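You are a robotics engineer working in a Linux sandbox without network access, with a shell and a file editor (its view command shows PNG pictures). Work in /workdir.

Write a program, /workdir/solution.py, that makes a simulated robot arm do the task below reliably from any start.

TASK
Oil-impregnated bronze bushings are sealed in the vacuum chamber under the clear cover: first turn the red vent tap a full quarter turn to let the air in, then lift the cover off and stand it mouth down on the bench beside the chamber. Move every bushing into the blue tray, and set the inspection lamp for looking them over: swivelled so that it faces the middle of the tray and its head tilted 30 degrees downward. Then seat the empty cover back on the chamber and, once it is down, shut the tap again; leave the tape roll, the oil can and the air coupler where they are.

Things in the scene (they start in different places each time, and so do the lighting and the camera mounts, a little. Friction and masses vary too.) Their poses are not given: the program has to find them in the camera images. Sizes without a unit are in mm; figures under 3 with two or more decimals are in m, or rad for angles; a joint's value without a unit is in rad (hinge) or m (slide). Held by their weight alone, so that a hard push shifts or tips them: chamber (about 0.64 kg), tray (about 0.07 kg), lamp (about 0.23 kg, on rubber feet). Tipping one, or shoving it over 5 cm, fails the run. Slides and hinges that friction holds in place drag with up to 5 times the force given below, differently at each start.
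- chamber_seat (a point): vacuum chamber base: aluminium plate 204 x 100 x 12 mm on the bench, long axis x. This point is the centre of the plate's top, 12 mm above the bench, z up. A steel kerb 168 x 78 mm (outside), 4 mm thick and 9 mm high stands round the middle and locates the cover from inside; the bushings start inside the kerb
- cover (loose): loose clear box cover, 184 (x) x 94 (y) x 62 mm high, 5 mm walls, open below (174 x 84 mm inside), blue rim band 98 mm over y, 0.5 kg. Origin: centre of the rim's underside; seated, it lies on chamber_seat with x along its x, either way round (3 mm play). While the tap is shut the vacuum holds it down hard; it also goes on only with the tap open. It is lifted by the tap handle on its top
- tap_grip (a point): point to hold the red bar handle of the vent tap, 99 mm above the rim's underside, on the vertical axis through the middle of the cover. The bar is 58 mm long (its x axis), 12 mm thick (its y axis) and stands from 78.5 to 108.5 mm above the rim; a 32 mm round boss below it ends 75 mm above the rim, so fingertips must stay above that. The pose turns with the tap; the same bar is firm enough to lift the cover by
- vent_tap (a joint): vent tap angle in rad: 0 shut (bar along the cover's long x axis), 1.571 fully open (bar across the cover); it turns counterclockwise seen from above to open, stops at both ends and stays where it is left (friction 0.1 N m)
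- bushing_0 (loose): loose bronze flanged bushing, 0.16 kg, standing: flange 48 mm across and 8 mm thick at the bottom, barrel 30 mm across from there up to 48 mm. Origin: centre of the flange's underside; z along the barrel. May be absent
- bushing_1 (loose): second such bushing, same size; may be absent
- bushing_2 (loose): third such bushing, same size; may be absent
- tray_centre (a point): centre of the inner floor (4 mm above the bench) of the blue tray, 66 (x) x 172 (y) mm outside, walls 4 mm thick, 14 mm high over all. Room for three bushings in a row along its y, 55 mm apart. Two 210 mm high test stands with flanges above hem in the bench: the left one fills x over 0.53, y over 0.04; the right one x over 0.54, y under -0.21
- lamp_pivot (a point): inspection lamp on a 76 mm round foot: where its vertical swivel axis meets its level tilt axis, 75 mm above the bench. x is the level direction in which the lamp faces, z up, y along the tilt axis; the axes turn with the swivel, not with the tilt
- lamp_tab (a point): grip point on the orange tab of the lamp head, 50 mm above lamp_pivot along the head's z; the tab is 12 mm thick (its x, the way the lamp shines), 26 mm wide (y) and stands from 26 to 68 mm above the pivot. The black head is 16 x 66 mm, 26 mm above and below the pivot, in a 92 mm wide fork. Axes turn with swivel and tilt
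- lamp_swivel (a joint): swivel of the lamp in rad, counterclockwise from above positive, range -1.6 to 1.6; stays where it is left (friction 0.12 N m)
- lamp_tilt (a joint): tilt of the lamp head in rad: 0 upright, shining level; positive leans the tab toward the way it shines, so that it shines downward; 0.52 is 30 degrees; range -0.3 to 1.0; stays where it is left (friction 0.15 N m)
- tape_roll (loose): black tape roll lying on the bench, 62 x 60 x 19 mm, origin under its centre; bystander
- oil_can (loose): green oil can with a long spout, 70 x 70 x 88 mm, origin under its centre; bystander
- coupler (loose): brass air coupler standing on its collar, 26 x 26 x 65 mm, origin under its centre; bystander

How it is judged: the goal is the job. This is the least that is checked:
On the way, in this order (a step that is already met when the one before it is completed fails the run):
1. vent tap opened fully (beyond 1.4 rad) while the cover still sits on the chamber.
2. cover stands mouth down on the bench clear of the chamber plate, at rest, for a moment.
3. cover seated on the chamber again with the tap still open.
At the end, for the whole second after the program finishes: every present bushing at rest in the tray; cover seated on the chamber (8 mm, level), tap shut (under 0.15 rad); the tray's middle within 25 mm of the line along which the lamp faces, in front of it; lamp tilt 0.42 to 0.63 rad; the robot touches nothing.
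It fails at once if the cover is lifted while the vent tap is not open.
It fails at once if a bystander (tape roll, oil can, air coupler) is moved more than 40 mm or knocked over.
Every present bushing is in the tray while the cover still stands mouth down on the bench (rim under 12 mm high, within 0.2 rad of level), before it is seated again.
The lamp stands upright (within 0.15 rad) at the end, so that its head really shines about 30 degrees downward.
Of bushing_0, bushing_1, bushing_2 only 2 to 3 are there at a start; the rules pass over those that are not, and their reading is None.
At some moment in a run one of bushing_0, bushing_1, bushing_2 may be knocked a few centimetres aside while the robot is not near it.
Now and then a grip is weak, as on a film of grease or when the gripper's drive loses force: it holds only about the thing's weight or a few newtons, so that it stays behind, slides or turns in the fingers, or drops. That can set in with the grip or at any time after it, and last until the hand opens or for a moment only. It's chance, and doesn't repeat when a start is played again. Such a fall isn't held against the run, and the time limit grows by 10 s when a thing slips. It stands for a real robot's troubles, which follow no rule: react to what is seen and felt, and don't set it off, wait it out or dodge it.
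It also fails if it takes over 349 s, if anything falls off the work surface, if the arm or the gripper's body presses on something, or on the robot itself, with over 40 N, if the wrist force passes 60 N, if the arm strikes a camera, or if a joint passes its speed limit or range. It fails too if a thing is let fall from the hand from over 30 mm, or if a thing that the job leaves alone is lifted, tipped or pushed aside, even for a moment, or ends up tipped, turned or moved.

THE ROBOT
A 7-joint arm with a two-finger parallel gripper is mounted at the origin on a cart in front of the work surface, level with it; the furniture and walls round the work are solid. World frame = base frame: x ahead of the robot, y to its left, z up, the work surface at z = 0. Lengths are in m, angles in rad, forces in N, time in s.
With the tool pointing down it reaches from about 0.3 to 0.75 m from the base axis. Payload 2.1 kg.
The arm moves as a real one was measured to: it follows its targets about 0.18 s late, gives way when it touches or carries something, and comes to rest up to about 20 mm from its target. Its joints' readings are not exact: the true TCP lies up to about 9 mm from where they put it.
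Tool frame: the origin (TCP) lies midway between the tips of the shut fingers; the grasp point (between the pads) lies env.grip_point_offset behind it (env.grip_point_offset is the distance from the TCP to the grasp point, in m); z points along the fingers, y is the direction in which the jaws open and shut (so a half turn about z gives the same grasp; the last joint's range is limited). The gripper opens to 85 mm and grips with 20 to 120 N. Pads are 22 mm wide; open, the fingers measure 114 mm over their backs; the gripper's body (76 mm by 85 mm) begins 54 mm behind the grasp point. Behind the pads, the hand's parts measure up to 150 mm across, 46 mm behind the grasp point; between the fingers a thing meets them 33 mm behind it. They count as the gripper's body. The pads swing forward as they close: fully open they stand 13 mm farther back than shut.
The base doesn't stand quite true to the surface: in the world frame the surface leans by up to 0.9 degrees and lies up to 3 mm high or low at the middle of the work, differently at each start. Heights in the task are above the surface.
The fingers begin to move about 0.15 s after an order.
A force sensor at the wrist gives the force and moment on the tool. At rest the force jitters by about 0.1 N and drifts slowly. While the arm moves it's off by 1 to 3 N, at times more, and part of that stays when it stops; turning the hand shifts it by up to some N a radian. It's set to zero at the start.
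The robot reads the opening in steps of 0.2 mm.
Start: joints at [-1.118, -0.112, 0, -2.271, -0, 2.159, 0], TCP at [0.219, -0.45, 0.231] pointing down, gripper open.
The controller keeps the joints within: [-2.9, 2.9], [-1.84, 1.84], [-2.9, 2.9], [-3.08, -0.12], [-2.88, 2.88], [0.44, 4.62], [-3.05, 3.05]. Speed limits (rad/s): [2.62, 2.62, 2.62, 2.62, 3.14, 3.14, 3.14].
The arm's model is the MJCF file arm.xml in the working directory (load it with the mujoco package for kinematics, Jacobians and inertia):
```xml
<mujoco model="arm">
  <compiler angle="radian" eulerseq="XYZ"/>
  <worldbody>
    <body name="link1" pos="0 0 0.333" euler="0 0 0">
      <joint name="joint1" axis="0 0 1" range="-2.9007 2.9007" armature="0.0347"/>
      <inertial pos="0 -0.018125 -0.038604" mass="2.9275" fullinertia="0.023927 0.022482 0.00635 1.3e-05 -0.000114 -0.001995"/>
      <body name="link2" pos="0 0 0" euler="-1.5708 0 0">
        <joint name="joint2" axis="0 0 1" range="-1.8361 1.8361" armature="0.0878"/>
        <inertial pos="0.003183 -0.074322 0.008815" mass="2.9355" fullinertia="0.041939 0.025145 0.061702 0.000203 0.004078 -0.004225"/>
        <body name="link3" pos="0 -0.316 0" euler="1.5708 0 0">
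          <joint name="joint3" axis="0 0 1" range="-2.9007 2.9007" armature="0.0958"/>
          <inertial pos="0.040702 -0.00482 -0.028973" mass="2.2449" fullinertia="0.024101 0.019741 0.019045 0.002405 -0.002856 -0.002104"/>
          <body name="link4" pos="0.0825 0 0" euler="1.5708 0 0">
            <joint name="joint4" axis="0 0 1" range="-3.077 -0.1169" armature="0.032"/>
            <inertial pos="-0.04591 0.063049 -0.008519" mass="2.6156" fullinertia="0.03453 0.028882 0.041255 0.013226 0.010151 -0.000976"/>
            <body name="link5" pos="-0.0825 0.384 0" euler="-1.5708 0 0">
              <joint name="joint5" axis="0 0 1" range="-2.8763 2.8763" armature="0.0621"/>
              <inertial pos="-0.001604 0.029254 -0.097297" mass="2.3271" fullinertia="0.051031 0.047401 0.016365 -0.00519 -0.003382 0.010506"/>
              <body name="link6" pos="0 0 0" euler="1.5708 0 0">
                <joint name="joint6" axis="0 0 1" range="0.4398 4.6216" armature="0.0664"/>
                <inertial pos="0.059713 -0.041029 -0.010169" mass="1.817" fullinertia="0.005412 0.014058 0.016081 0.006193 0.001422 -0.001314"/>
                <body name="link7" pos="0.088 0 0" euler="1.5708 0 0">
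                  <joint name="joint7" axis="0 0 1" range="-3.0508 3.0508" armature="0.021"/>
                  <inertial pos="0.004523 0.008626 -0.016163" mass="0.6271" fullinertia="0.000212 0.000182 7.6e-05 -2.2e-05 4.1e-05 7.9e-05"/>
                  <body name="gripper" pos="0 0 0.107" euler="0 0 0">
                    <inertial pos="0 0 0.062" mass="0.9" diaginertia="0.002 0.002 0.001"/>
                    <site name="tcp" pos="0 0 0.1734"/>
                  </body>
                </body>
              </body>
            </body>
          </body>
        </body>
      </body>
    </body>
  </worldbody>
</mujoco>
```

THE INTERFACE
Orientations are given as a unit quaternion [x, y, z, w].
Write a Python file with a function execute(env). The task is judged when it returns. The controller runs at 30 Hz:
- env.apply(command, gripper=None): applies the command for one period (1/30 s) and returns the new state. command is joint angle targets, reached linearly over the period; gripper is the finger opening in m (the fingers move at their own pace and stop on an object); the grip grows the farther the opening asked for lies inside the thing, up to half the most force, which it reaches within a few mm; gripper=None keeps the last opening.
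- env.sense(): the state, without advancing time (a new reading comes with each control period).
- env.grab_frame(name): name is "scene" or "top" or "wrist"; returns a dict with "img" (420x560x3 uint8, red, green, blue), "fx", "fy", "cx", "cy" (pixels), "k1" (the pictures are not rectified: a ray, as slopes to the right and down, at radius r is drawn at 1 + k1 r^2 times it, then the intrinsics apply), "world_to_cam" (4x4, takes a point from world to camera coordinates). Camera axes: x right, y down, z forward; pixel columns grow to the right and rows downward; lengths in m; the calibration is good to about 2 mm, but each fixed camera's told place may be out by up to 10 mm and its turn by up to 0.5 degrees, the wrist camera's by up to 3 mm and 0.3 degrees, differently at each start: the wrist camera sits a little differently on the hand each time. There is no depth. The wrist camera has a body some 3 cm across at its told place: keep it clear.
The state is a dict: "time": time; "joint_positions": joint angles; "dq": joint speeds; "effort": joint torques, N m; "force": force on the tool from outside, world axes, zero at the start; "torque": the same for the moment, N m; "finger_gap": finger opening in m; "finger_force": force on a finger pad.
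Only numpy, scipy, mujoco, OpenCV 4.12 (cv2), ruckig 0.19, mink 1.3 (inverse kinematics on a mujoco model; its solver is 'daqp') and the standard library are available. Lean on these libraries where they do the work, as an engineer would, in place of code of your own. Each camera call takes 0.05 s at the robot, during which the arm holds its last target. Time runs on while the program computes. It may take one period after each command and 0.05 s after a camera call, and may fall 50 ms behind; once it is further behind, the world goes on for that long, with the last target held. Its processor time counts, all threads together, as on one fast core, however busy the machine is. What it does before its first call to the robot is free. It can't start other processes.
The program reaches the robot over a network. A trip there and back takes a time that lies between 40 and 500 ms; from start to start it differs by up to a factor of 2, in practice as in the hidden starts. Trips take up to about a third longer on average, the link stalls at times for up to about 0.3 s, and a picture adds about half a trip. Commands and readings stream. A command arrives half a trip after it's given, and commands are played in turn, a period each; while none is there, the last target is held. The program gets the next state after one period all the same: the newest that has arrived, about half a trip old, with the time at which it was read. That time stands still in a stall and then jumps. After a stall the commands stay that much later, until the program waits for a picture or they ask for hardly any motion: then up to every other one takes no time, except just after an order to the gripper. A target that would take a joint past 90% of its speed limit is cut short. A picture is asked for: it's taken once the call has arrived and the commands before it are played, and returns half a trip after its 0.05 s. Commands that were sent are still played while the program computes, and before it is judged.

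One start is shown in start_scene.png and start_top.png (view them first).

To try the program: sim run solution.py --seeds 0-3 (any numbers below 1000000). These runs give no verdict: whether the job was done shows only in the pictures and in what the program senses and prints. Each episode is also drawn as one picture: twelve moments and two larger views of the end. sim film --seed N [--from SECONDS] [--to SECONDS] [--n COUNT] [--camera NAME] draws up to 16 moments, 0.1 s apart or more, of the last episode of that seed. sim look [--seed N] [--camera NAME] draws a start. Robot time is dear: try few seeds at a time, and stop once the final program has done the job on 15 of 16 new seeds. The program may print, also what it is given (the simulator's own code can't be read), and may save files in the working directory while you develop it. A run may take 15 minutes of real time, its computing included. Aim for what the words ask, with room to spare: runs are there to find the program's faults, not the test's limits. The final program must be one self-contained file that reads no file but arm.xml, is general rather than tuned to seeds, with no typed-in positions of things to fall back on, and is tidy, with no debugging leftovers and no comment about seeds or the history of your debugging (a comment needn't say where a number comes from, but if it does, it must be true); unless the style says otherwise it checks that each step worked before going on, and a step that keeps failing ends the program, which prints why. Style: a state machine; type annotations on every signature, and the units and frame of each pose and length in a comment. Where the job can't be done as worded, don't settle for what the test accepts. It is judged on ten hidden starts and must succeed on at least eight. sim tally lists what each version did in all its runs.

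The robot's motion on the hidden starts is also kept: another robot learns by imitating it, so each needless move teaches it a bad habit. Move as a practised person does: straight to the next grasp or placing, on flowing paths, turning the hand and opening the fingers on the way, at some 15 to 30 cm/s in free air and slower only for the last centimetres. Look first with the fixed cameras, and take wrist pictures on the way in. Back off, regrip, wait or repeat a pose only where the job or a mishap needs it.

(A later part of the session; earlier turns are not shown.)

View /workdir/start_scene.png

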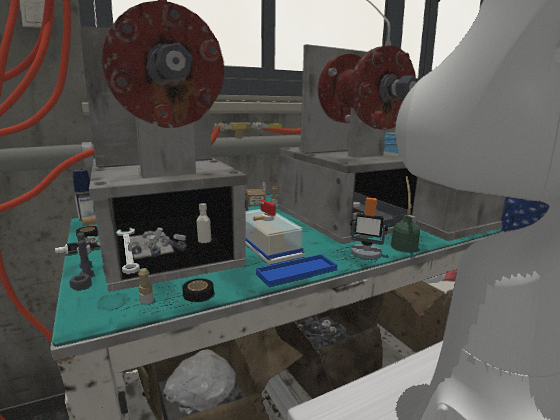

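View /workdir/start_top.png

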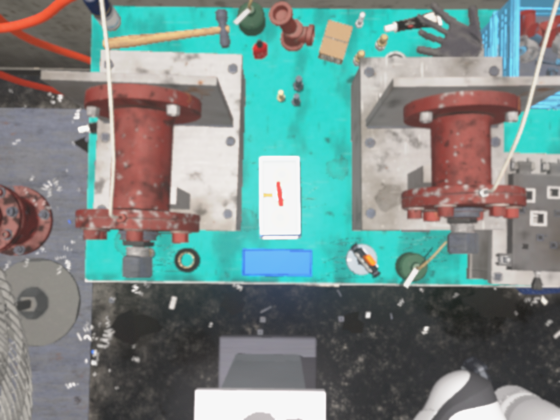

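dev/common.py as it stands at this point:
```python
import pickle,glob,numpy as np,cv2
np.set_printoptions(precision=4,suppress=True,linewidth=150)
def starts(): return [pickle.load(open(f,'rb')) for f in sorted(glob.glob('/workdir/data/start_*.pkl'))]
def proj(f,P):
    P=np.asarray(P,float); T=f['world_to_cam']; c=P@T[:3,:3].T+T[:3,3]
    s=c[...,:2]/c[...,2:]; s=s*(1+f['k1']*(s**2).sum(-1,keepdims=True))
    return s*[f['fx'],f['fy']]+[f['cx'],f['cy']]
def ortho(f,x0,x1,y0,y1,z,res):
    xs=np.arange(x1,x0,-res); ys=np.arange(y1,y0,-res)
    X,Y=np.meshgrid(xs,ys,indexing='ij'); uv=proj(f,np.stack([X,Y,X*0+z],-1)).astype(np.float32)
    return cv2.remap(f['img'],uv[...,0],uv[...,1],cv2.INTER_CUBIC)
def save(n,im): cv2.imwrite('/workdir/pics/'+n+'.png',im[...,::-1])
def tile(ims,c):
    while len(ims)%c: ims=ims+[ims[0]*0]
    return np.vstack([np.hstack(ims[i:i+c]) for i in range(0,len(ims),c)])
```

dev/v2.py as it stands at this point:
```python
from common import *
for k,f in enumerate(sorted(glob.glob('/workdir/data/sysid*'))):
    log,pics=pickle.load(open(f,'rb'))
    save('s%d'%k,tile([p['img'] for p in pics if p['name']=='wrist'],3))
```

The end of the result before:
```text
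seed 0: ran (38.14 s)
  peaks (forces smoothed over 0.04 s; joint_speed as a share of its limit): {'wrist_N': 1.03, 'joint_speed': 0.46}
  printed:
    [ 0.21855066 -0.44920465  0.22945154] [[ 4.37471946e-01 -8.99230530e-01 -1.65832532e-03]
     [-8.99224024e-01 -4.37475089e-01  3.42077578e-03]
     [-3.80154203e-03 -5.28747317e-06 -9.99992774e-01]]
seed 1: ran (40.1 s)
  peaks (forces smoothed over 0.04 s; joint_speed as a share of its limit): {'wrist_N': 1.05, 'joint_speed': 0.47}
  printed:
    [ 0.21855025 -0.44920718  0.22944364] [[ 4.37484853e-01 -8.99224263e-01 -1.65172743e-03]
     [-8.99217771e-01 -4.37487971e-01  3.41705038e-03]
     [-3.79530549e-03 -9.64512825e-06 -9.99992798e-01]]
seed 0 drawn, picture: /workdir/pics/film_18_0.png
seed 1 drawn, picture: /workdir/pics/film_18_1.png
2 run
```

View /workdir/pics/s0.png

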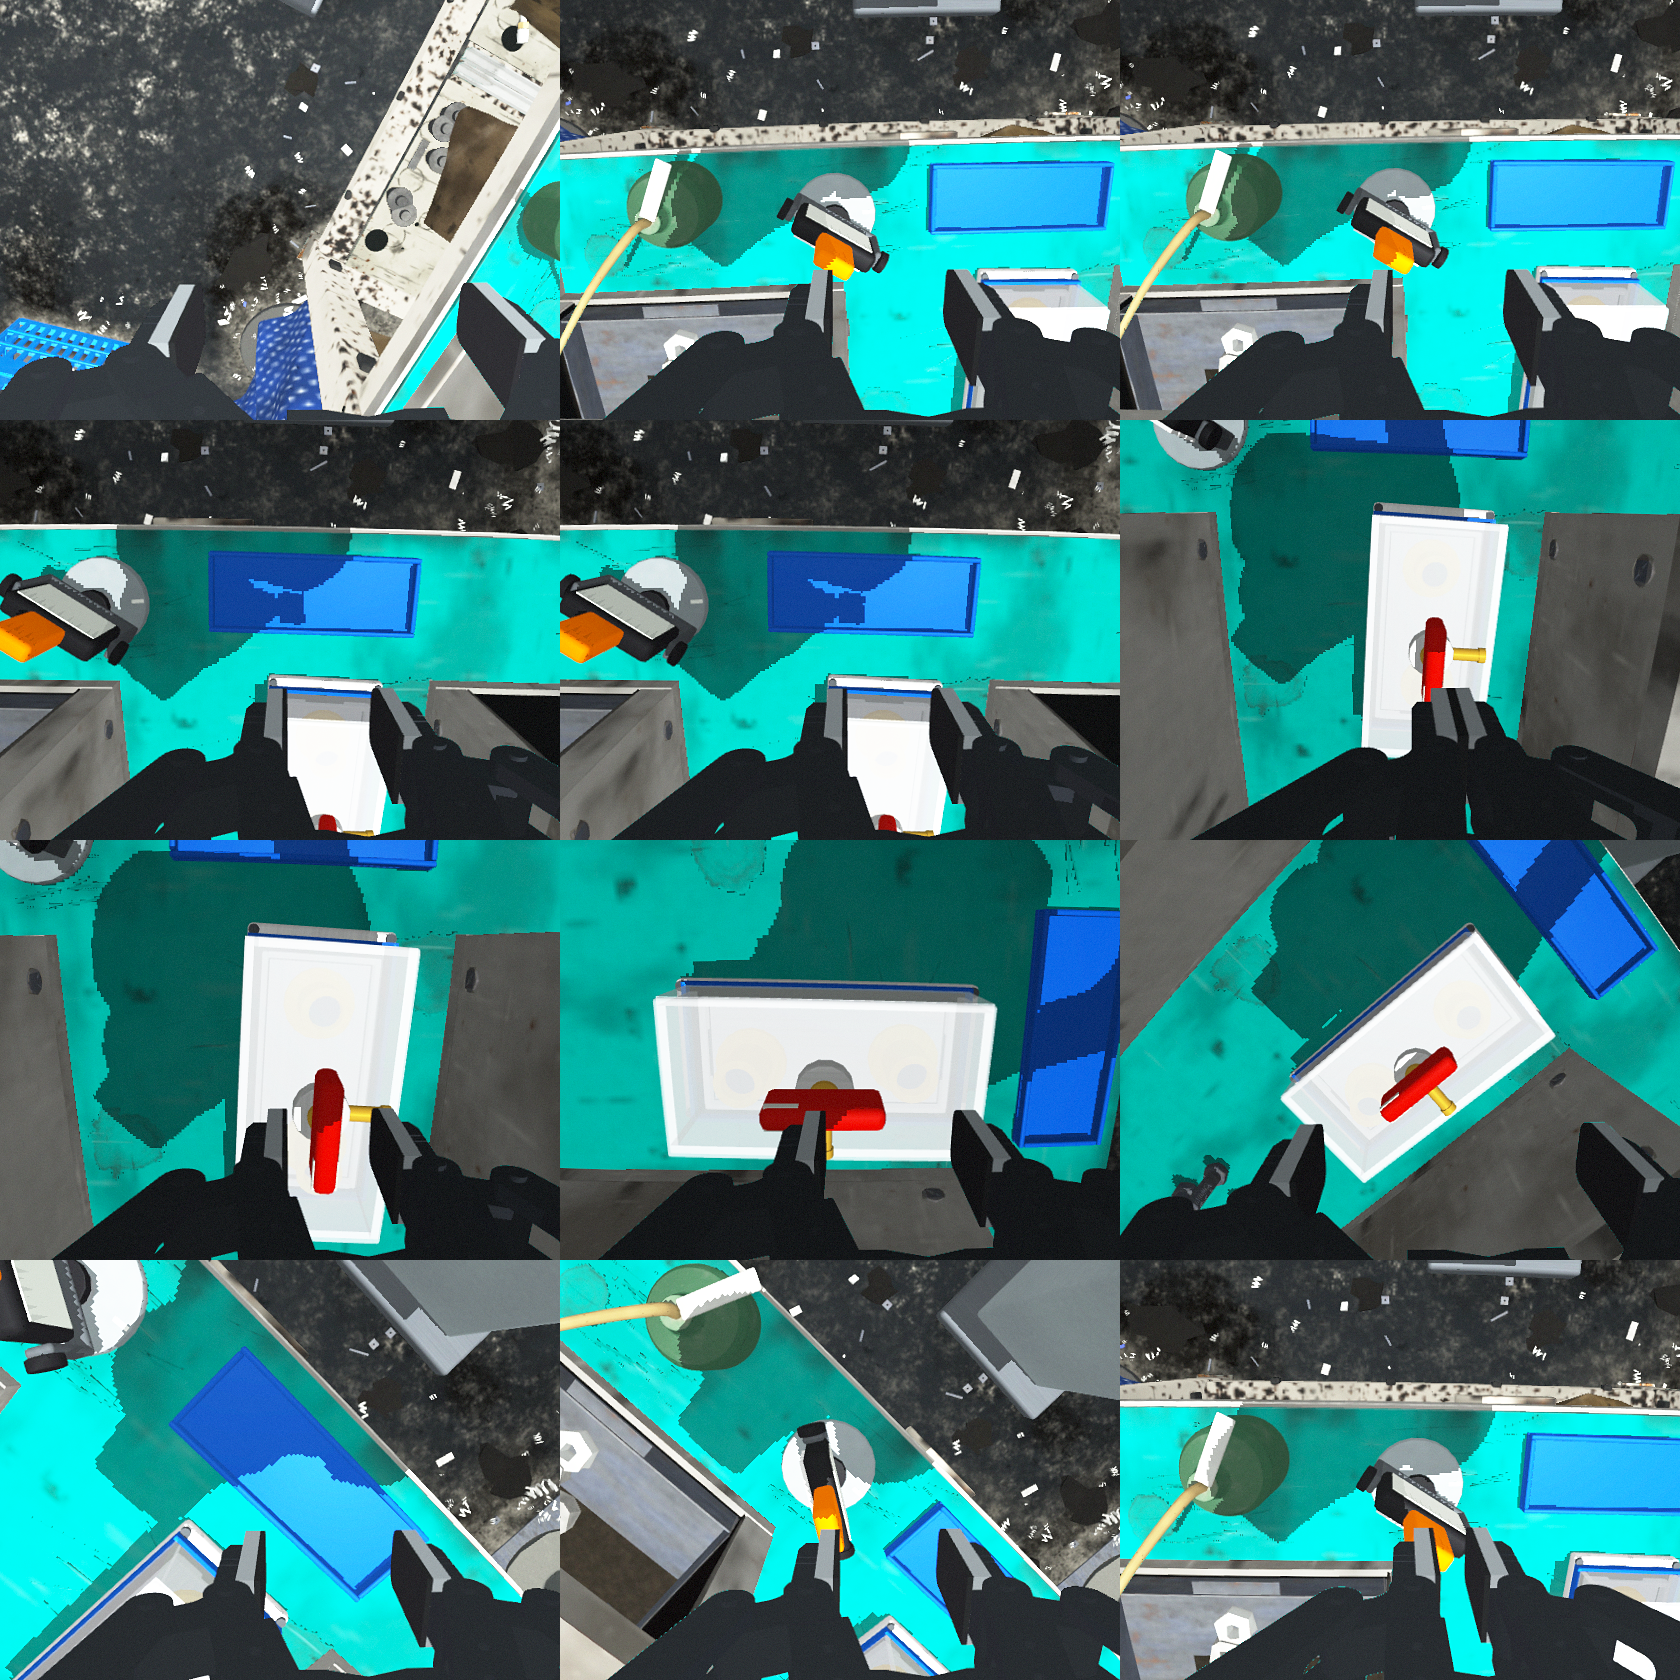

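```bash
cd /workdir; cat >> dev/common.py <<'E'
import mujoco
from scipy.spatial.transform import Rotation as R
m=mujoco.MjModel.from_xml_path('/workdir/arm.xml'); d=mujoco.MjData(m)
def fk(q):
    d.qpos[:]=q; mujoco.mj_kinematics(m,d); T=np.eye(4); T[:3,3]=d.site_xpos[0]; T[:3,:3]=d.site_xmat[0].reshape(3,3); return T
def plot(name,rows,W=1800,H=190):
    ims=[]
    cols=[(200,0,0),(0,150,0),(0,0,220),(200,130,0),(150,0,150),(0,150,150),(0,0,0)]
    t0=min(np.min(t) for _,c in rows for t,_ in c); t1=max(np.max(t) for _,c in rows for t,_ in c)
    for title,c in rows:
        im=np.full((H,W,3),255,np.uint8); lo=min(np.min(y) for _,y in c); hi=max(np.max(y) for _,y in c)+1e-9
        Y=lambda y:(H-8-(y-lo)/(hi-lo)*(H-16)); X=lambda t:60+(t-t0)/(t1-t0)*(W-65)
        st=10**np.floor(np.log10((hi-lo)/2)); st*=(5 if (hi-lo)/st>15 else 2 if (hi-lo)/st>7 else 1)
        for g in np.arange(np.ceil(lo/st),hi/st)*st:
            cv2.line(im,(60,int(Y(g))),(W,int(Y(g))),(220,)*3); cv2.putText(im,'%.4g'%g,(2,int(Y(g))+4),0,.4,(0,0,0))
        for g in np.arange(np.ceil(t0),t1,1 if t1-t0<45 else 2):
            cv2.line(im,(int(X(g)),0),(int(X(g)),H),(230,)*3); cv2.putText(im,'%d'%g,(int(X(g)),H-2),0,.35,(90,90,90))
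        k=0
        for t,y in c:
            y=np.asarray(y).reshape(len(t),-1)
            for j in range(y.shape[1]):
                cv2.polylines(im,[np.c_[X(np.asarray(t)),Y(y[:,j])].astype(np.int32)],False,cols[k%7],1,cv2.LINE_AA); k+=1
        cv2.putText(im,title,(70,14),0,.5,(0,0,0)); im[-1]=0; ims.append(im)
    save(name,np.vstack(ims))
E
cat > dev/v3.py <<'E'
from common import *
for k,f in enumerate(sorted(glob.glob('/workdir/data/sysid*'))):
    log,pics=pickle.load(open(f,'rb'))
    t=np.array([l[2]['time'] for l in log]); qc=np.array([l[0] for l in log]); q=np.array([l[2]['joint_positions'] for l in log])
    ef=np.array([l[2]['effort'] for l in log]);dq=np.array([l[2]['dq'] for l in log])
    i=np.arange(len(t))/30
    print(np.round(np.diff(t)[:150]*30,1))
    for p in pics:
        if p['name']=='wrist':
            T=np.linalg.inv(fk(p['s']['joint_positions']))@np.linalg.inv(p['world_to_cam']); print(p['i'],T[:3,3],R.from_matrix(T[:3,:3]).as_rotvec(),p['s']['time'],t[p['i']-1],p['s']['finger_gap'],list(p.keys()) if p['i']==0 else '')
    pc=np.array([fk(x)[:3,3] for x in qc]);pm=np.array([fk(x)[:3,3] for x in q])
    plot('p%d'%k,[('e%d mrad'%j,[(i,1e3*(qc-q)[:,j])]) for j in range(7)]+[('cart err mm',[(i,np.clip(1e3*(pc-pm),-20,20))]),('F',[(i,np.array([l[2]['force'] for l in log]))])])
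E
cd dev; python v3.py
```

View /workdir/pics/p0.png

```text
[2.5 1.  0.7 0.8 1.5 0.8 1.3 0.7 0.8 1.3 1.  1.3 1.  0.8 0.7 1.3 0.7 1.2 0.5 1.7 0.7 0.8 1.5 0.7 1.3 1.  1.  0.7 1.2 0.7 1.3 0.7 0.8 1.5 1.  1.  1.
 1.  1.  1.  0.7 1.3 1.  1.  1.  1.  1.  0.5 1.  1.5 1.  1.  0.7 1.  0.7 1.  1.5 1.  1.  1.  1.  1.  1.  1.  1.  0.7 1.3 1.  1.  0.7 1.2 0.7 1.3 1.
 1.  1.  1.  0.7 1.3 1.  1.  1.  1.  1.  1.  1.  1.  1.  0.5 9.7 0.8 1.2 1.  1.  0.8 1.3 1.  0.5 1.5 1.  0.8 1.  1.3 1.  1.  0.8 1.2 1.  1.  0.8 1.3
 1.  1.  0.8 1.3 1.  1.  1.  0.8 9.  1.3 1.  1.  1.  0.8 0.7 1.5 1.  0.7 1.3 1.  1.  1.  0.5 1.5 1.  0.7 1.2 1.  0.8 1.  1.  1.3 1.  1.  0.7 1.  1.
 1.3 1. ]
0 [-0.0668  0.0149 -0.1431] [-0.2121  0.2125 -1.5608] 0.7167 36.4833 0.085405 ['img', 'fx', 'fy', 'cx', 'cy', 'k1', 'world_to_cam', 'name', 'i', 's']
90 [-0.0699  0.0149 -0.1437] [-0.2137  0.2115 -1.5515] 4.0083 3.7167 0.03999 
120 [-0.0668  0.0149 -0.1431] [-0.2121  0.2125 -1.5608] 5.275 5.0 0.03999 
165 [-0.0673  0.0168 -0.1438] [-0.2123  0.2127 -1.561 ] 7.05 6.7667 0.03007 
195 [-0.0668  0.0149 -0.1431] [-0.2121  0.2125 -1.5608] 8.3333 8.0417 0.03007 
270 [-0.0668  0.0149 -0.1431] [-0.2121  0.2125 -1.5608] 11.1 10.825 0.0 
330 [-0.0668  0.0149 -0.1431] [-0.2121  0.2125 -1.5608] 13.3667 13.075 0.03007 
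681 [-0.0668  0.0149 -0.1431] [-0.2121  0.2125 -1.5607] 25.8667 25.5833 0.04495 
747 [-0.0668  0.0149 -0.1431] [-0.2121  0.2125 -1.5609] 28.3083 28.0583 0.08494 
813 [-0.0668  0.0149 -0.1431] [-0.2121  0.2125 -1.5608] 30.8 30.5 0.04495 
909 [-0.0668  0.0149 -0.1431] [-0.2121  0.2125 -1.5607] 34.2833 33.9917 0.03503 
975 [-0.0668  0.0149 -0.1431] [-0.2121  0.2125 -1.5608] 36.775 36.4833 0.011935 
[ 1.   1.3  1.   0.5  1.3  1.   0.5  1.   1.7  0.7  1.   0.7  0.7  1.2  1.3  1.3  1.   1.   0.7  0.3  1.   0.7  1.   2.   1.   1.3  0.7  1.   1.3
  1.   1.   1.   1.   1.   0.7  1.   1.   1.   0.7  1.2  1.   1.   1.3  1.   1.   0.7  1.   1.2  0.7  0.7  1.   1.   1.3  1.   1.   1.3  0.8  1.
  1.   1.   1.   0.7  1.   1.   1.3  1.   0.7  1.   1.3  1.   1.   1.2  0.7  1.   0.7  1.   1.3  0.5  1.   1.5  1.   1.   0.7  1.   1.   1.3  1.
  0.7  1.5 13.7  1.   0.2  0.7  2.   0.8  1.   1.3  0.7  1.   1.   1.5  1.   0.2  1.   1.5  0.8  1.   1.   1.3  1.   1.   1.3  1.   0.7  1.   1.
  1.   1.   1.2 12.5  0.8  1.   1.3  1.3  1.   1.   0.7  1.   0.5  0.5  1.   2.   1.   1.3  1.   1.   0.8  1.   1.   1.   1.   0.7  1.   0.5  1.
  1.3  1.3  0.7  0.8  1. ]
0 [-0.0668  0.0149 -0.1431] [-0.2121  0.2125 -1.5607] 1.025 38.3083 0.085405 ['img', 'fx', 'fy', 'cx', 'cy', 'k1', 'world_to_cam', 'name', 'i', 's']
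90 [-0.0704  0.0145 -0.1436] [-0.2135  0.211  -1.5495] 4.4583 4.025 0.03999 
120 [-0.0668  0.0149 -0.1431] [-0.2121  0.2125 -1.5607] 5.8417 5.4583 0.03999 
165 [-0.0673  0.0167 -0.1438] [-0.2123  0.2127 -1.5613] 7.7583 7.3417 0.03007 
195 [-0.0668  0.0149 -0.1431] [-0.2121  0.2125 -1.5608] 9.1417 8.7417 0.03007 
270 [-0.0668  0.0149 -0.1431] [-0.2121  0.2125 -1.5608] 12.05 11.6417 0.0 
330 [-0.0668  0.0149 -0.1431] [-0.2121  0.2125 -1.5608] 14.4333 14.0583 0.03007 
681 [-0.0668  0.0149 -0.1431] [-0.2121  0.2125 -1.5607] 27.3333 26.8 0.04495 
747 [-0.0668  0.0149 -0.1431] [-0.2121  0.2125 -1.5608] 29.925 29.5333 0.08494 
813 [-0.0668  0.0149 -0.1431] [-0.2121  0.2125 -1.5608] 32.5 32.125 0.04495 
909 [-0.0668  0.0149 -0.1431] [-0.2121  0.2125 -1.5608] 36.1083 35.725 0.03503 
975 [-0.0668  0.0149 -0.1431] [-0.2121  0.2125 -1.5608] 38.7 38.3083 0.011935
```

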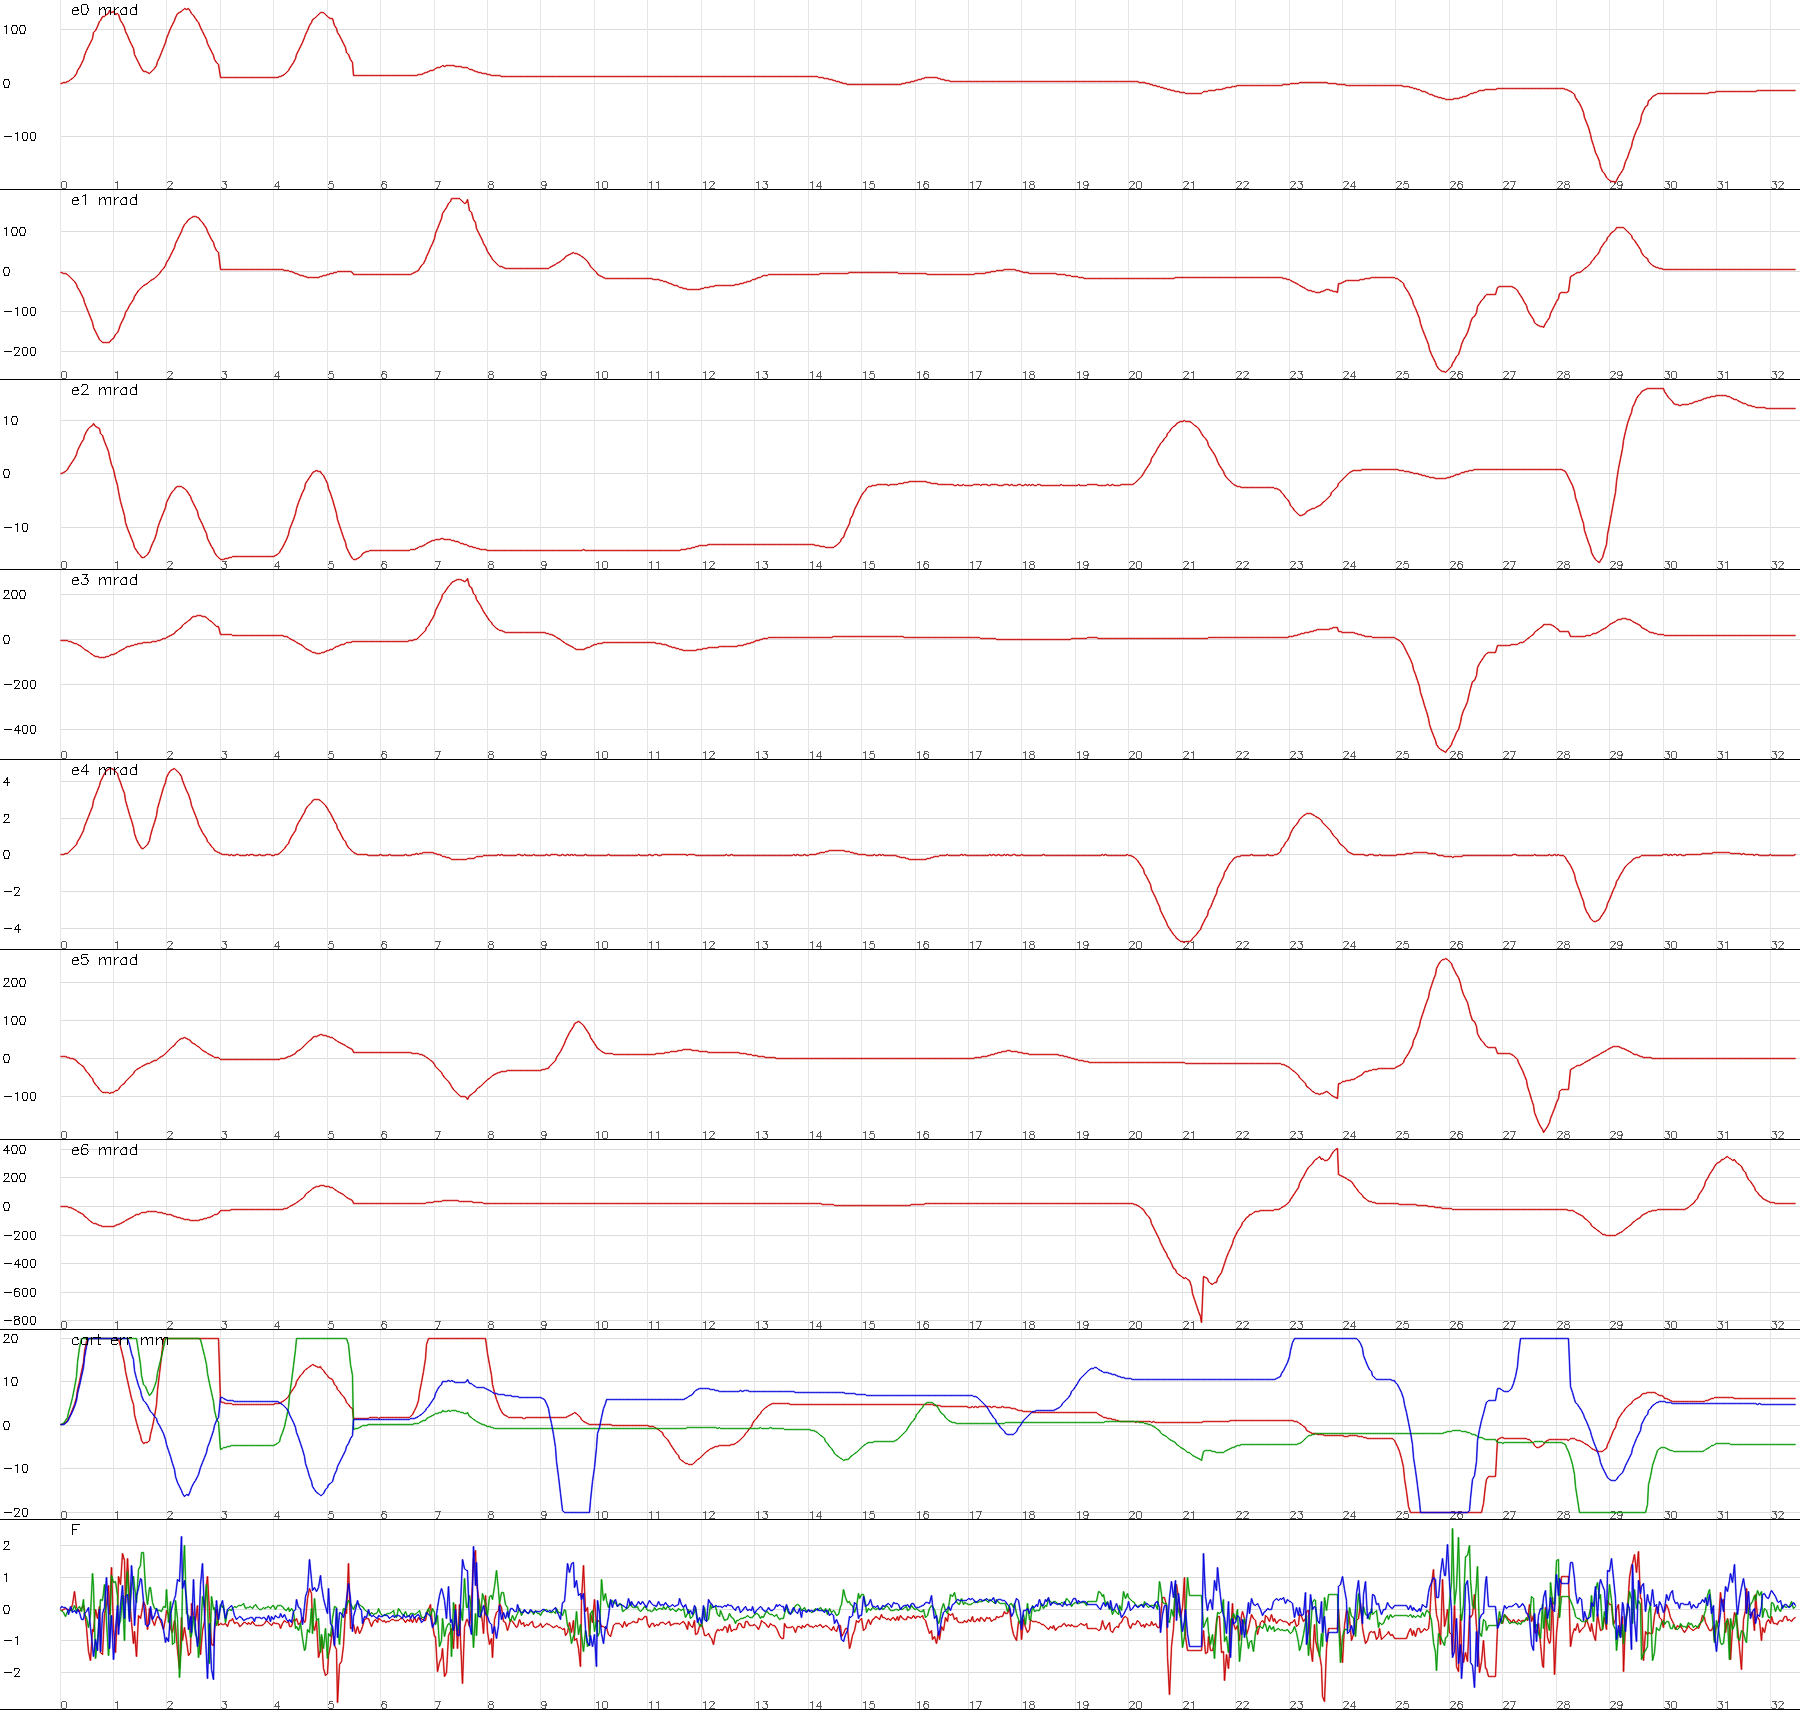

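```bash
cd /workdir; cat > dev/v4.py <<'E'
from common import *
def jac(q):
    d.qpos[:]=q; d.qvel[:]=0; mujoco.mj_forward(m,d); J=np.zeros((6,7)); mujoco.mj_jacSite(m,d,J[:3],J[3:],0); return J,d.qfrc_bias.copy(),d.site_xmat[0].reshape(3,3)[:,2].copy()
for k,f in enumerate(sorted(glob.glob('/workdir/data/sysid*'))):
    log,pics=pickle.load(open(f,'rb'))
    t=np.array([l[2]['time'] for l in log]); qc=np.array([l[0] for l in log]); q=np.array([l[2]['joint_positions'] for l in log])
    ef=np.array([l[2]['effort'] for l in log]);dq=np.array([l[2]['dq'] for l in log])
    JG=[jac(x) for x in q]; tau=ef-np.array([j[1] for j in JG])
    i=np.arange(len(t))/30
    if k==0: plot('p0',[('tau%d'%j,[(i,tau[:,j]),(i,np.clip(dq[:,j]*5,-1,1))]) for j in range(7)])
    st=[n for n in range(12,len(t)) if np.abs(qc[n]-qc[n-12]).max()<2e-4 and np.abs(q[n]-q[n-2]).max()<3e-4]
    for off in (0,.1,.1734,.25):
        A=[];b=[]
        for n in st:
            J,g,z=JG[n]; Jv=J[:3]+np.cross(J[3:].T,-off*z).T; e=qc[n]-q[n]
            A.append(np.c_[np.diag(e),Jv.T@Jv@e,J[3:].T@J[3:]@e,np.eye(7)]); b.append(tau[n])
        A=np.vstack(A);b=np.concatenate(b); x=np.linalg.lstsq(A,b,rcond=None)[0]; print(off,len(st),x.round(2),(A@x-b).reshape(-1,7).std(0))
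E
cd dev; python v4.py
```

View /workdir/pics/p0.png

```text
0 116 [  41.64   47.86   47.93   12.33 -681.35   28.45   18.14  269.04    5.61   -0.39   -0.08   -0.34    0.3     0.07   -0.02    0.06] [0.1034 0.1531 0.0838 0.4767 0.0432 0.1172 0.0121]
0.1 116 [  39.92   40.26   49.68   10.57 -295.44   27.83   13.86  327.49   10.6    -0.33    0.03   -0.27    0.25    0.03    0.      0.05] [0.0781 0.0922 0.0547 0.462  0.0181 0.0617 0.0066]
0.1734 116 [ 38.65  31.61  50.95  11.63 -79.52  24.77  10.72 362.02  14.26  -0.29   0.1   -0.23   0.22   0.     0.01   0.04] [0.0746 0.0742 0.0368 0.4544 0.0095 0.018  0.0062]
0.25 116 [ 37.49  20.42  52.02  15.33  21.28  18.92   8.03 383.22  17.38  -0.27   0.14  -0.2    0.19  -0.02  -0.     0.03] [0.0912 0.0877 0.0378 0.4481 0.0274 0.092  0.0091]
0 106 [  41.54   47.35   49.07   25.8  -138.8    25.86   16.2   324.42    7.69    0.02    0.36    0.04    0.05    0.09   -0.09    0.06] [0.0958 0.0933 0.0984 0.1438 0.0391 0.1262 0.0126]
0.1 106 [ 40.44  38.81  50.28  23.53 184.96  26.41  11.8  377.7   12.84   0.07   0.44   0.1    0.04   0.04  -0.04   0.04] [0.0528 0.0352 0.0614 0.0578 0.0229 0.0638 0.0076]
0.1734 106 [ 39.74  29.91  50.88  24.33 355.6   24.44   8.8  407.54  16.36   0.1    0.48   0.13   0.04   0.01  -0.02   0.03] [0.029  0.0272 0.0349 0.0194 0.015  0.0116 0.0078]
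0.25 106 [ 39.1   18.63  51.16  27.74 448.93  19.87   6.27 426.98  19.32   0.12   0.52   0.15   0.04  -0.02  -0.03   0.03] [0.0456 0.044  0.0336 0.0565 0.025  0.0823 0.0104]
```

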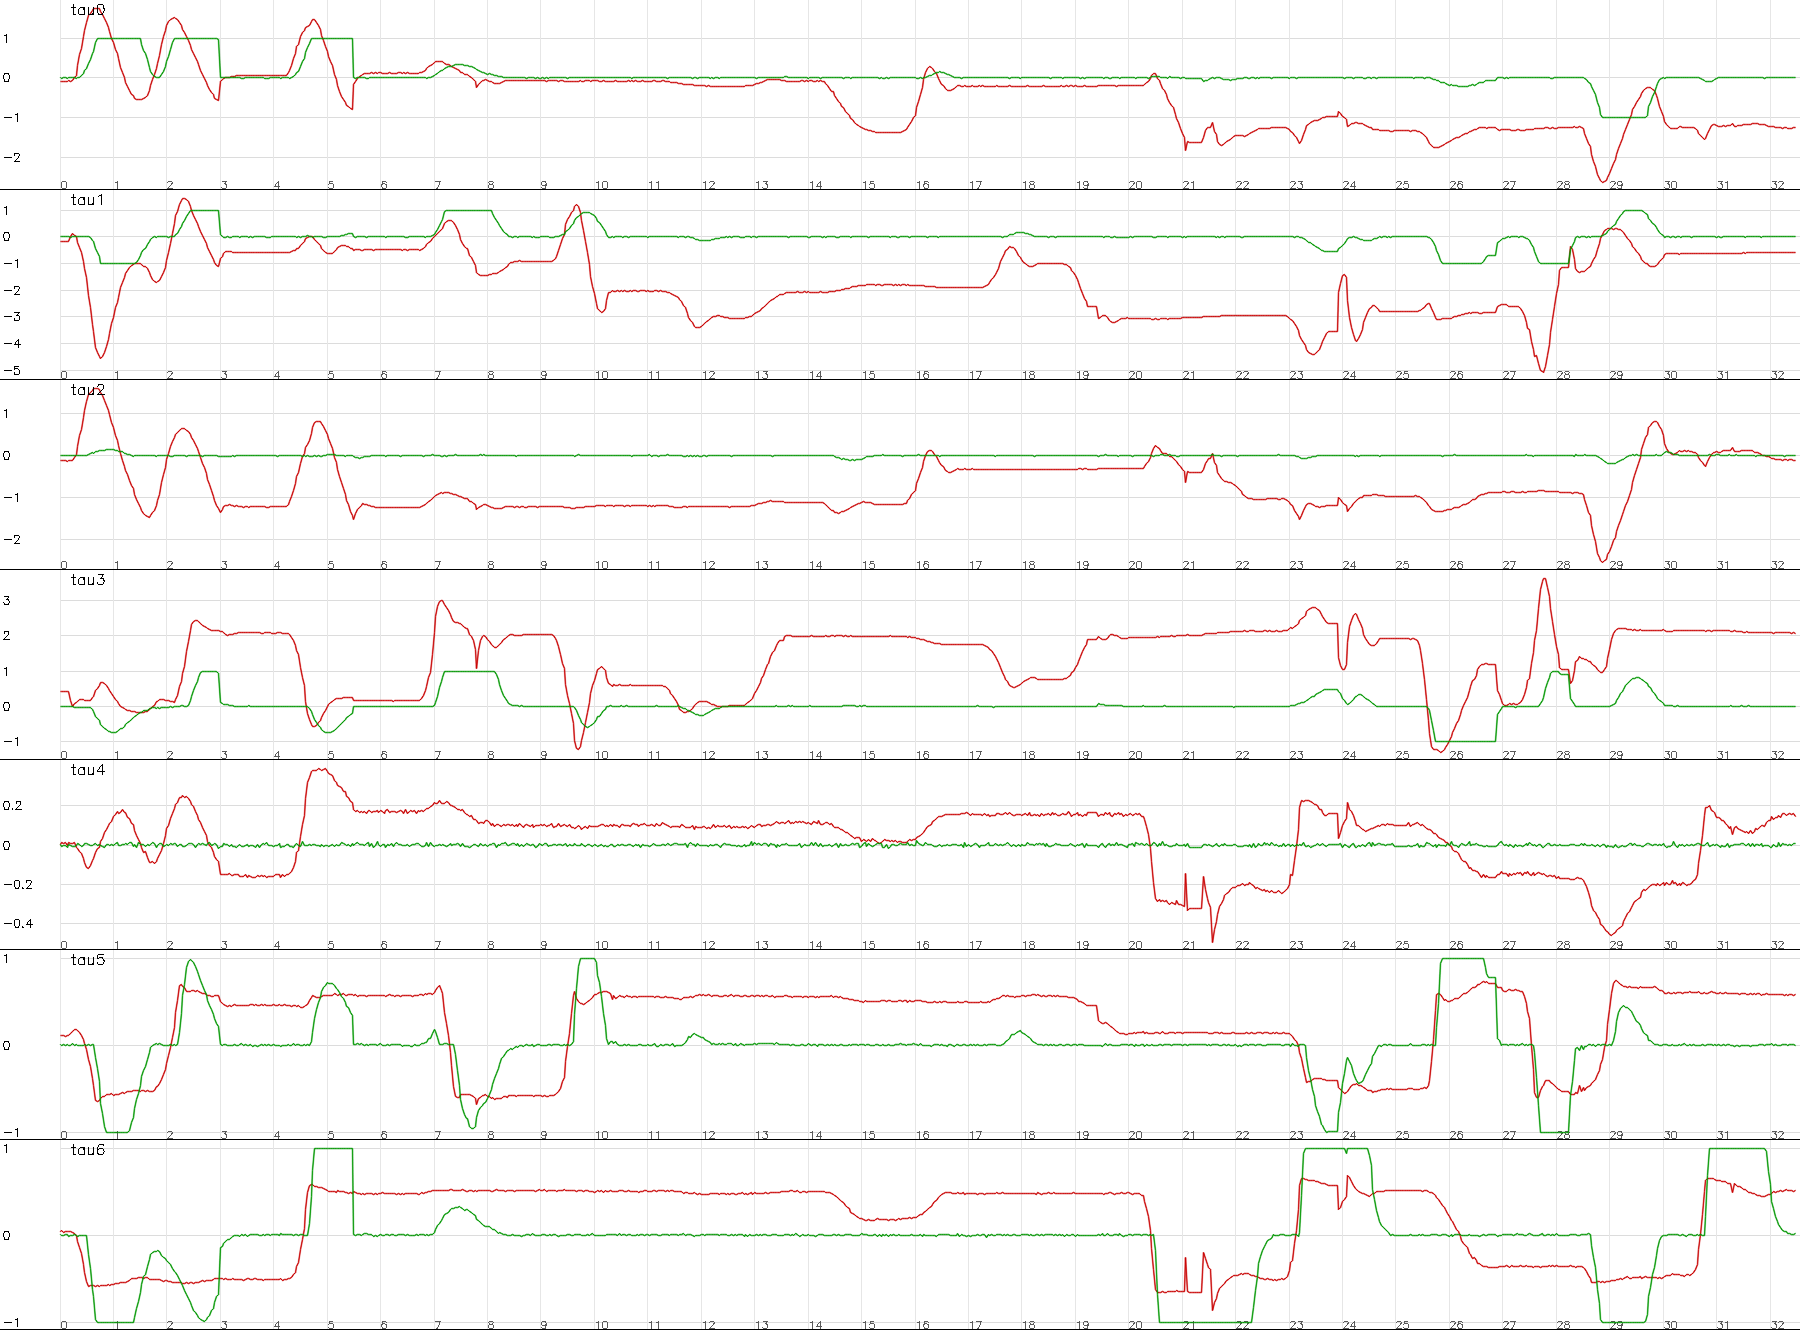

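```bash
cd /workdir; sim run dev/sysid.py --seeds 4-5 >/dev/null; cat > dev/v5.py <<'E'
from common import *
from scipy.signal import savgol_filter
Kq=np.array([40,30,50,25,35,25,10.])
def dyn(q,dq):
    d.qpos[:]=q; d.qvel[:]=dq; mujoco.mj_forward(m,d); J=np.zeros((6,7)); mujoco.mj_jacBody(m,d,J[:3],J[3:],m.body('gripper').id)
    M=np.zeros((7,7))
    for j in range(7): mujoco.mj_mulM(m,d,M[j],np.eye(7)[j])
    return J,d.qfrc_bias.copy(),M
for k,f in enumerate(sorted(glob.glob('/workdir/data/sysid*'))):
    log,pics=pickle.load(open(f,'rb'))
    t=np.array([l[2]['time'] for l in log]); qc=np.array([l[0] for l in log]); q=np.array([l[2]['joint_positions'] for l in log])
    ef=np.array([l[2]['effort'] for l in log]);dq=np.array([l[2]['dq'] for l in log])
    JG=[dyn(x,v) for x,v in zip(q,dq)]; tau=ef-np.array([j[1] for j in JG])
    K=np.array([np.diag(Kq)+j[0].T@np.diag([400]*3+[15]*3)@j[0] for j in JG])
    st=[n for n in range(15,len(t)) if np.abs(qc[n]-qc[n-15]).max()<3e-4 and np.abs(q[n]-q[n-2]).max()<3e-4]
    res=np.array([tau[n]-K[n]@(qc[n]-q[n]) for n in st]); off=np.median(res,0); print('seed',k,'off',off,'sd',res.std(0))
    tau-=off
    ok=[n for n in range(3,len(t)-3) if 0.17<t[n+3]-t[n-3]<0.23 and np.diff(t[n-3:n+4]).min()>0]
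    acc={n:np.polyfit(t[n-2:n+3]-t[n],dq[n-2:n+3],1)[0] for n in ok}
    for j in range(7):
        ns=[n for n in ok if abs(dq[n-2:n+3,j]).min()>.015]
        if len(ns)<20: print(j,'few'); continue
        y=np.array([tau[n,j]-(JG[n][2]@acc[n])[j] for n in ns]); v=dq[ns,j]; g=np.array([JG[n][1][j] for n in ns])
        A=np.c_[np.sign(v),v,v*0+1]; x=np.linalg.lstsq(A,y,rcond=None)[0]; s=(A@x-y).std()
        A=np.c_[A,g-g.mean()]; x2=np.linalg.lstsq(A,y,rcond=None)[0]
        print(j,len(ns),'fc,b,bias',x,'sd %.3f'%s,x2,'sd %.3f'%(A@x2-y).std(),'g %.1f'%g.mean())
    # damping + delay on first uninterrupted segment(s)
    for a,b in ((8,88),(200,268)):
      best=[]
      for dl in np.arange(0,.45,.01):
        t0=np.median(t[a:b]-np.arange(a,b)/30); A=[];y=[]
        for n in range(a,b):
            u=np.array([np.interp((t[n]-t0-dl)*30,np.arange(len(t)),qc[:,j]) for j in range(7)]); J=JG[n][0]
            D=np.diag([4,6,5,5,3,2,1.])+J.T@np.diag([37]*3+[2]*3)@J
            y.append(K[n]@(u-q[n])-tau[n]); A.append(D@dq[n])
        A=np.concatenate(A);y=np.concatenate(y); c=A@y/(A@A); best.append(((A*c-y).std(),dl,c,(A-y).std()))
      print(np.array(min(best)),np.array(min(best,key=lambda r:r[3])))
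E
cd dev; python v5.py
```

```text
seed 0 off [-0.313   0.1947 -0.2073 -0.0196  0.0027 -0.0231  0.0365] sd [0.079  0.0415 0.0327 0.4832 0.0074 0.0153 0.0064]
0 177 fc,b,bias [ 0.8049  0.5449 -0.226 ] sd 0.162 [ 0.7988  0.5975 -0.2289 -1.0421] sd 0.140 g -0.0
1 201 fc,b,bias [ 1.2695 -0.3488 -1.8025] sd 0.325 [ 1.2253 -0.139  -1.7995  0.0379] sd 0.147 g -30.6
2 30 fc,b,bias [ 0.7039  8.9604 -0.1603] sd 0.044 [ 0.9079  3.0349 -0.1583  0.201 ] sd 0.031 g -0.1
3 197 fc,b,bias [1.0251 0.2243 1.1154] sd 0.127 [ 1.0145  0.2774  1.117  -0.0467] sd 0.124 g 22.8
4 few
5 183 fc,b,bias [ 0.5679 -0.0873  0.0599] sd 0.047 [ 0.5858 -0.1078  0.0582  0.9629] sd 0.042 g 2.4
6 260 fc,b,bias [ 0.5075  0.067  -0.0405] sd 0.038 [  0.5026   0.0757  -0.0408 -32.5625] sd 0.035 g 0.0
[0.1235 0.22   0.9878 0.1224] [0.1235 0.22   0.9878 0.1224]
[0.1023 0.2    1.147  0.1821] [0.1189 0.22   1.0127 0.1198]
seed 1 off [ 0.0714  0.441   0.1144  0.0782  0.0111 -0.0013  0.0359] sd [0.0395 0.0334 0.0381 0.0189 0.0075 0.0089 0.0076]
0 164 fc,b,bias [ 0.7716  0.6293 -0.286 ] sd 0.160 [ 0.7754  0.6468 -0.2888 -1.1111] sd 0.134 g -0.0
1 211 fc,b,bias [ 1.3176 -0.3885 -1.8681] sd 0.289 [ 1.2703 -0.1179 -1.8674  0.0337] sd 0.140 g -30.5
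2 25 fc,b,bias [ 0.7594  8.7519 -0.0999] sd 0.038 [ 0.991   2.0566 -0.0987  0.2185] sd 0.023 g -0.1
3 198 fc,b,bias [1.0511 0.1241 1.1023] sd 0.124 [ 1.042   0.192   1.1033 -0.058 ] sd 0.117 g 22.7
4 few
5 186 fc,b,bias [ 0.5679 -0.0953  0.0599] sd 0.051 [ 0.5914 -0.1148  0.0586  1.2377] sd 0.044 g 2.4
6 254 fc,b,bias [ 0.5111  0.0524 -0.0396] sd 0.029 [  0.5047   0.0604  -0.0398 -32.3377] sd 0.025 g 0.0
[0.2927 0.3    1.074  0.3275] [0.2962 0.31   0.9829 0.2989]
[0.0795 0.29   1.1385 0.1662] [0.1037 0.31   1.0051 0.1041]
seed 2 off [ 0.1368  0.3534  0.1606  0.0436  0.0098 -0.0104  0.0354] sd [0.0278 0.0245 0.0431 0.0186 0.0078 0.0072 0.0066]
0 188 fc,b,bias [ 0.7872  0.5509 -0.3434] sd 0.137 [ 0.7871  0.5819 -0.3461 -1.0259] sd 0.113 g -0.0
1 234 fc,b,bias [ 1.3417 -0.4792 -1.8693] sd 0.266 [ 1.2726 -0.179  -1.8722  0.0313] sd 0.129 g -30.7
2 27 fc,b,bias [ 0.7017  9.5008 -0.1649] sd 0.044 [ 0.958   1.8905 -0.1652  0.245 ] sd 0.030 g -0.1
3 227 fc,b,bias [1.0484 0.159  1.1005] sd 0.114 [ 1.0418  0.2139  1.1013 -0.0562] sd 0.108 g 22.7
4 few
5 208 fc,b,bias [ 0.5714 -0.1063  0.0588] sd 0.050 [ 0.5941 -0.1166  0.058   1.2543] sd 0.042 g 2.4
6 283 fc,b,bias [ 0.5112  0.0487 -0.041 ] sd 0.031 [  0.5058   0.056   -0.0412 -31.7788] sd 0.028 g 0.0
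[0.1871 0.23   1.0212 0.1907] [0.1871 0.23   1.0212 0.1907]
[0.0666 0.23   1.0731 0.1033] [0.0806 0.24   1.0065 0.0812]
seed 3 off [-0.4871  0.2071 -0.3521 -0.0185  0.0015 -0.0232  0.0373] sd [0.0966 0.0552 0.0238 0.0248 0.0061 0.0099 0.0063]
0 150 fc,b,bias [ 0.7922  0.6895 -0.1839] sd 0.211 [ 0.7843  0.757  -0.1858 -1.6806] sd 0.186 g -0.0
1 208 fc,b,bias [ 1.3188 -0.6004 -1.8395] sd 0.350 [ 1.2712 -0.2769 -1.8402  0.0407] sd 0.170 g -31.4
2 25 fc,b,bias [ 0.8102  6.2529 -0.1217] sd 0.114 [ 1.0998 -2.6866 -0.103   0.2927] sd 0.100 g -0.0
3 188 fc,b,bias [1.0383 0.1953 1.1175] sd 0.127 [ 1.036   0.2221  1.118  -0.0334] sd 0.125 g 22.7
4 few
5 172 fc,b,bias [ 0.5652 -0.1036  0.0651] sd 0.048 [ 0.5832 -0.1049  0.066   0.934 ] sd 0.045 g 2.4
6 246 fc,b,bias [ 0.5109  0.0505 -0.0396] sd 0.032 [  0.5049   0.0576  -0.0397 -29.4718] sd 0.029 g 0.0
[0.3397 0.23   1.1811 0.516 ] [0.3551 0.25   0.9987 0.355 ]
[0.0532 0.25   1.0476 0.0764] [0.0721 0.26   0.9812 0.0729]
```

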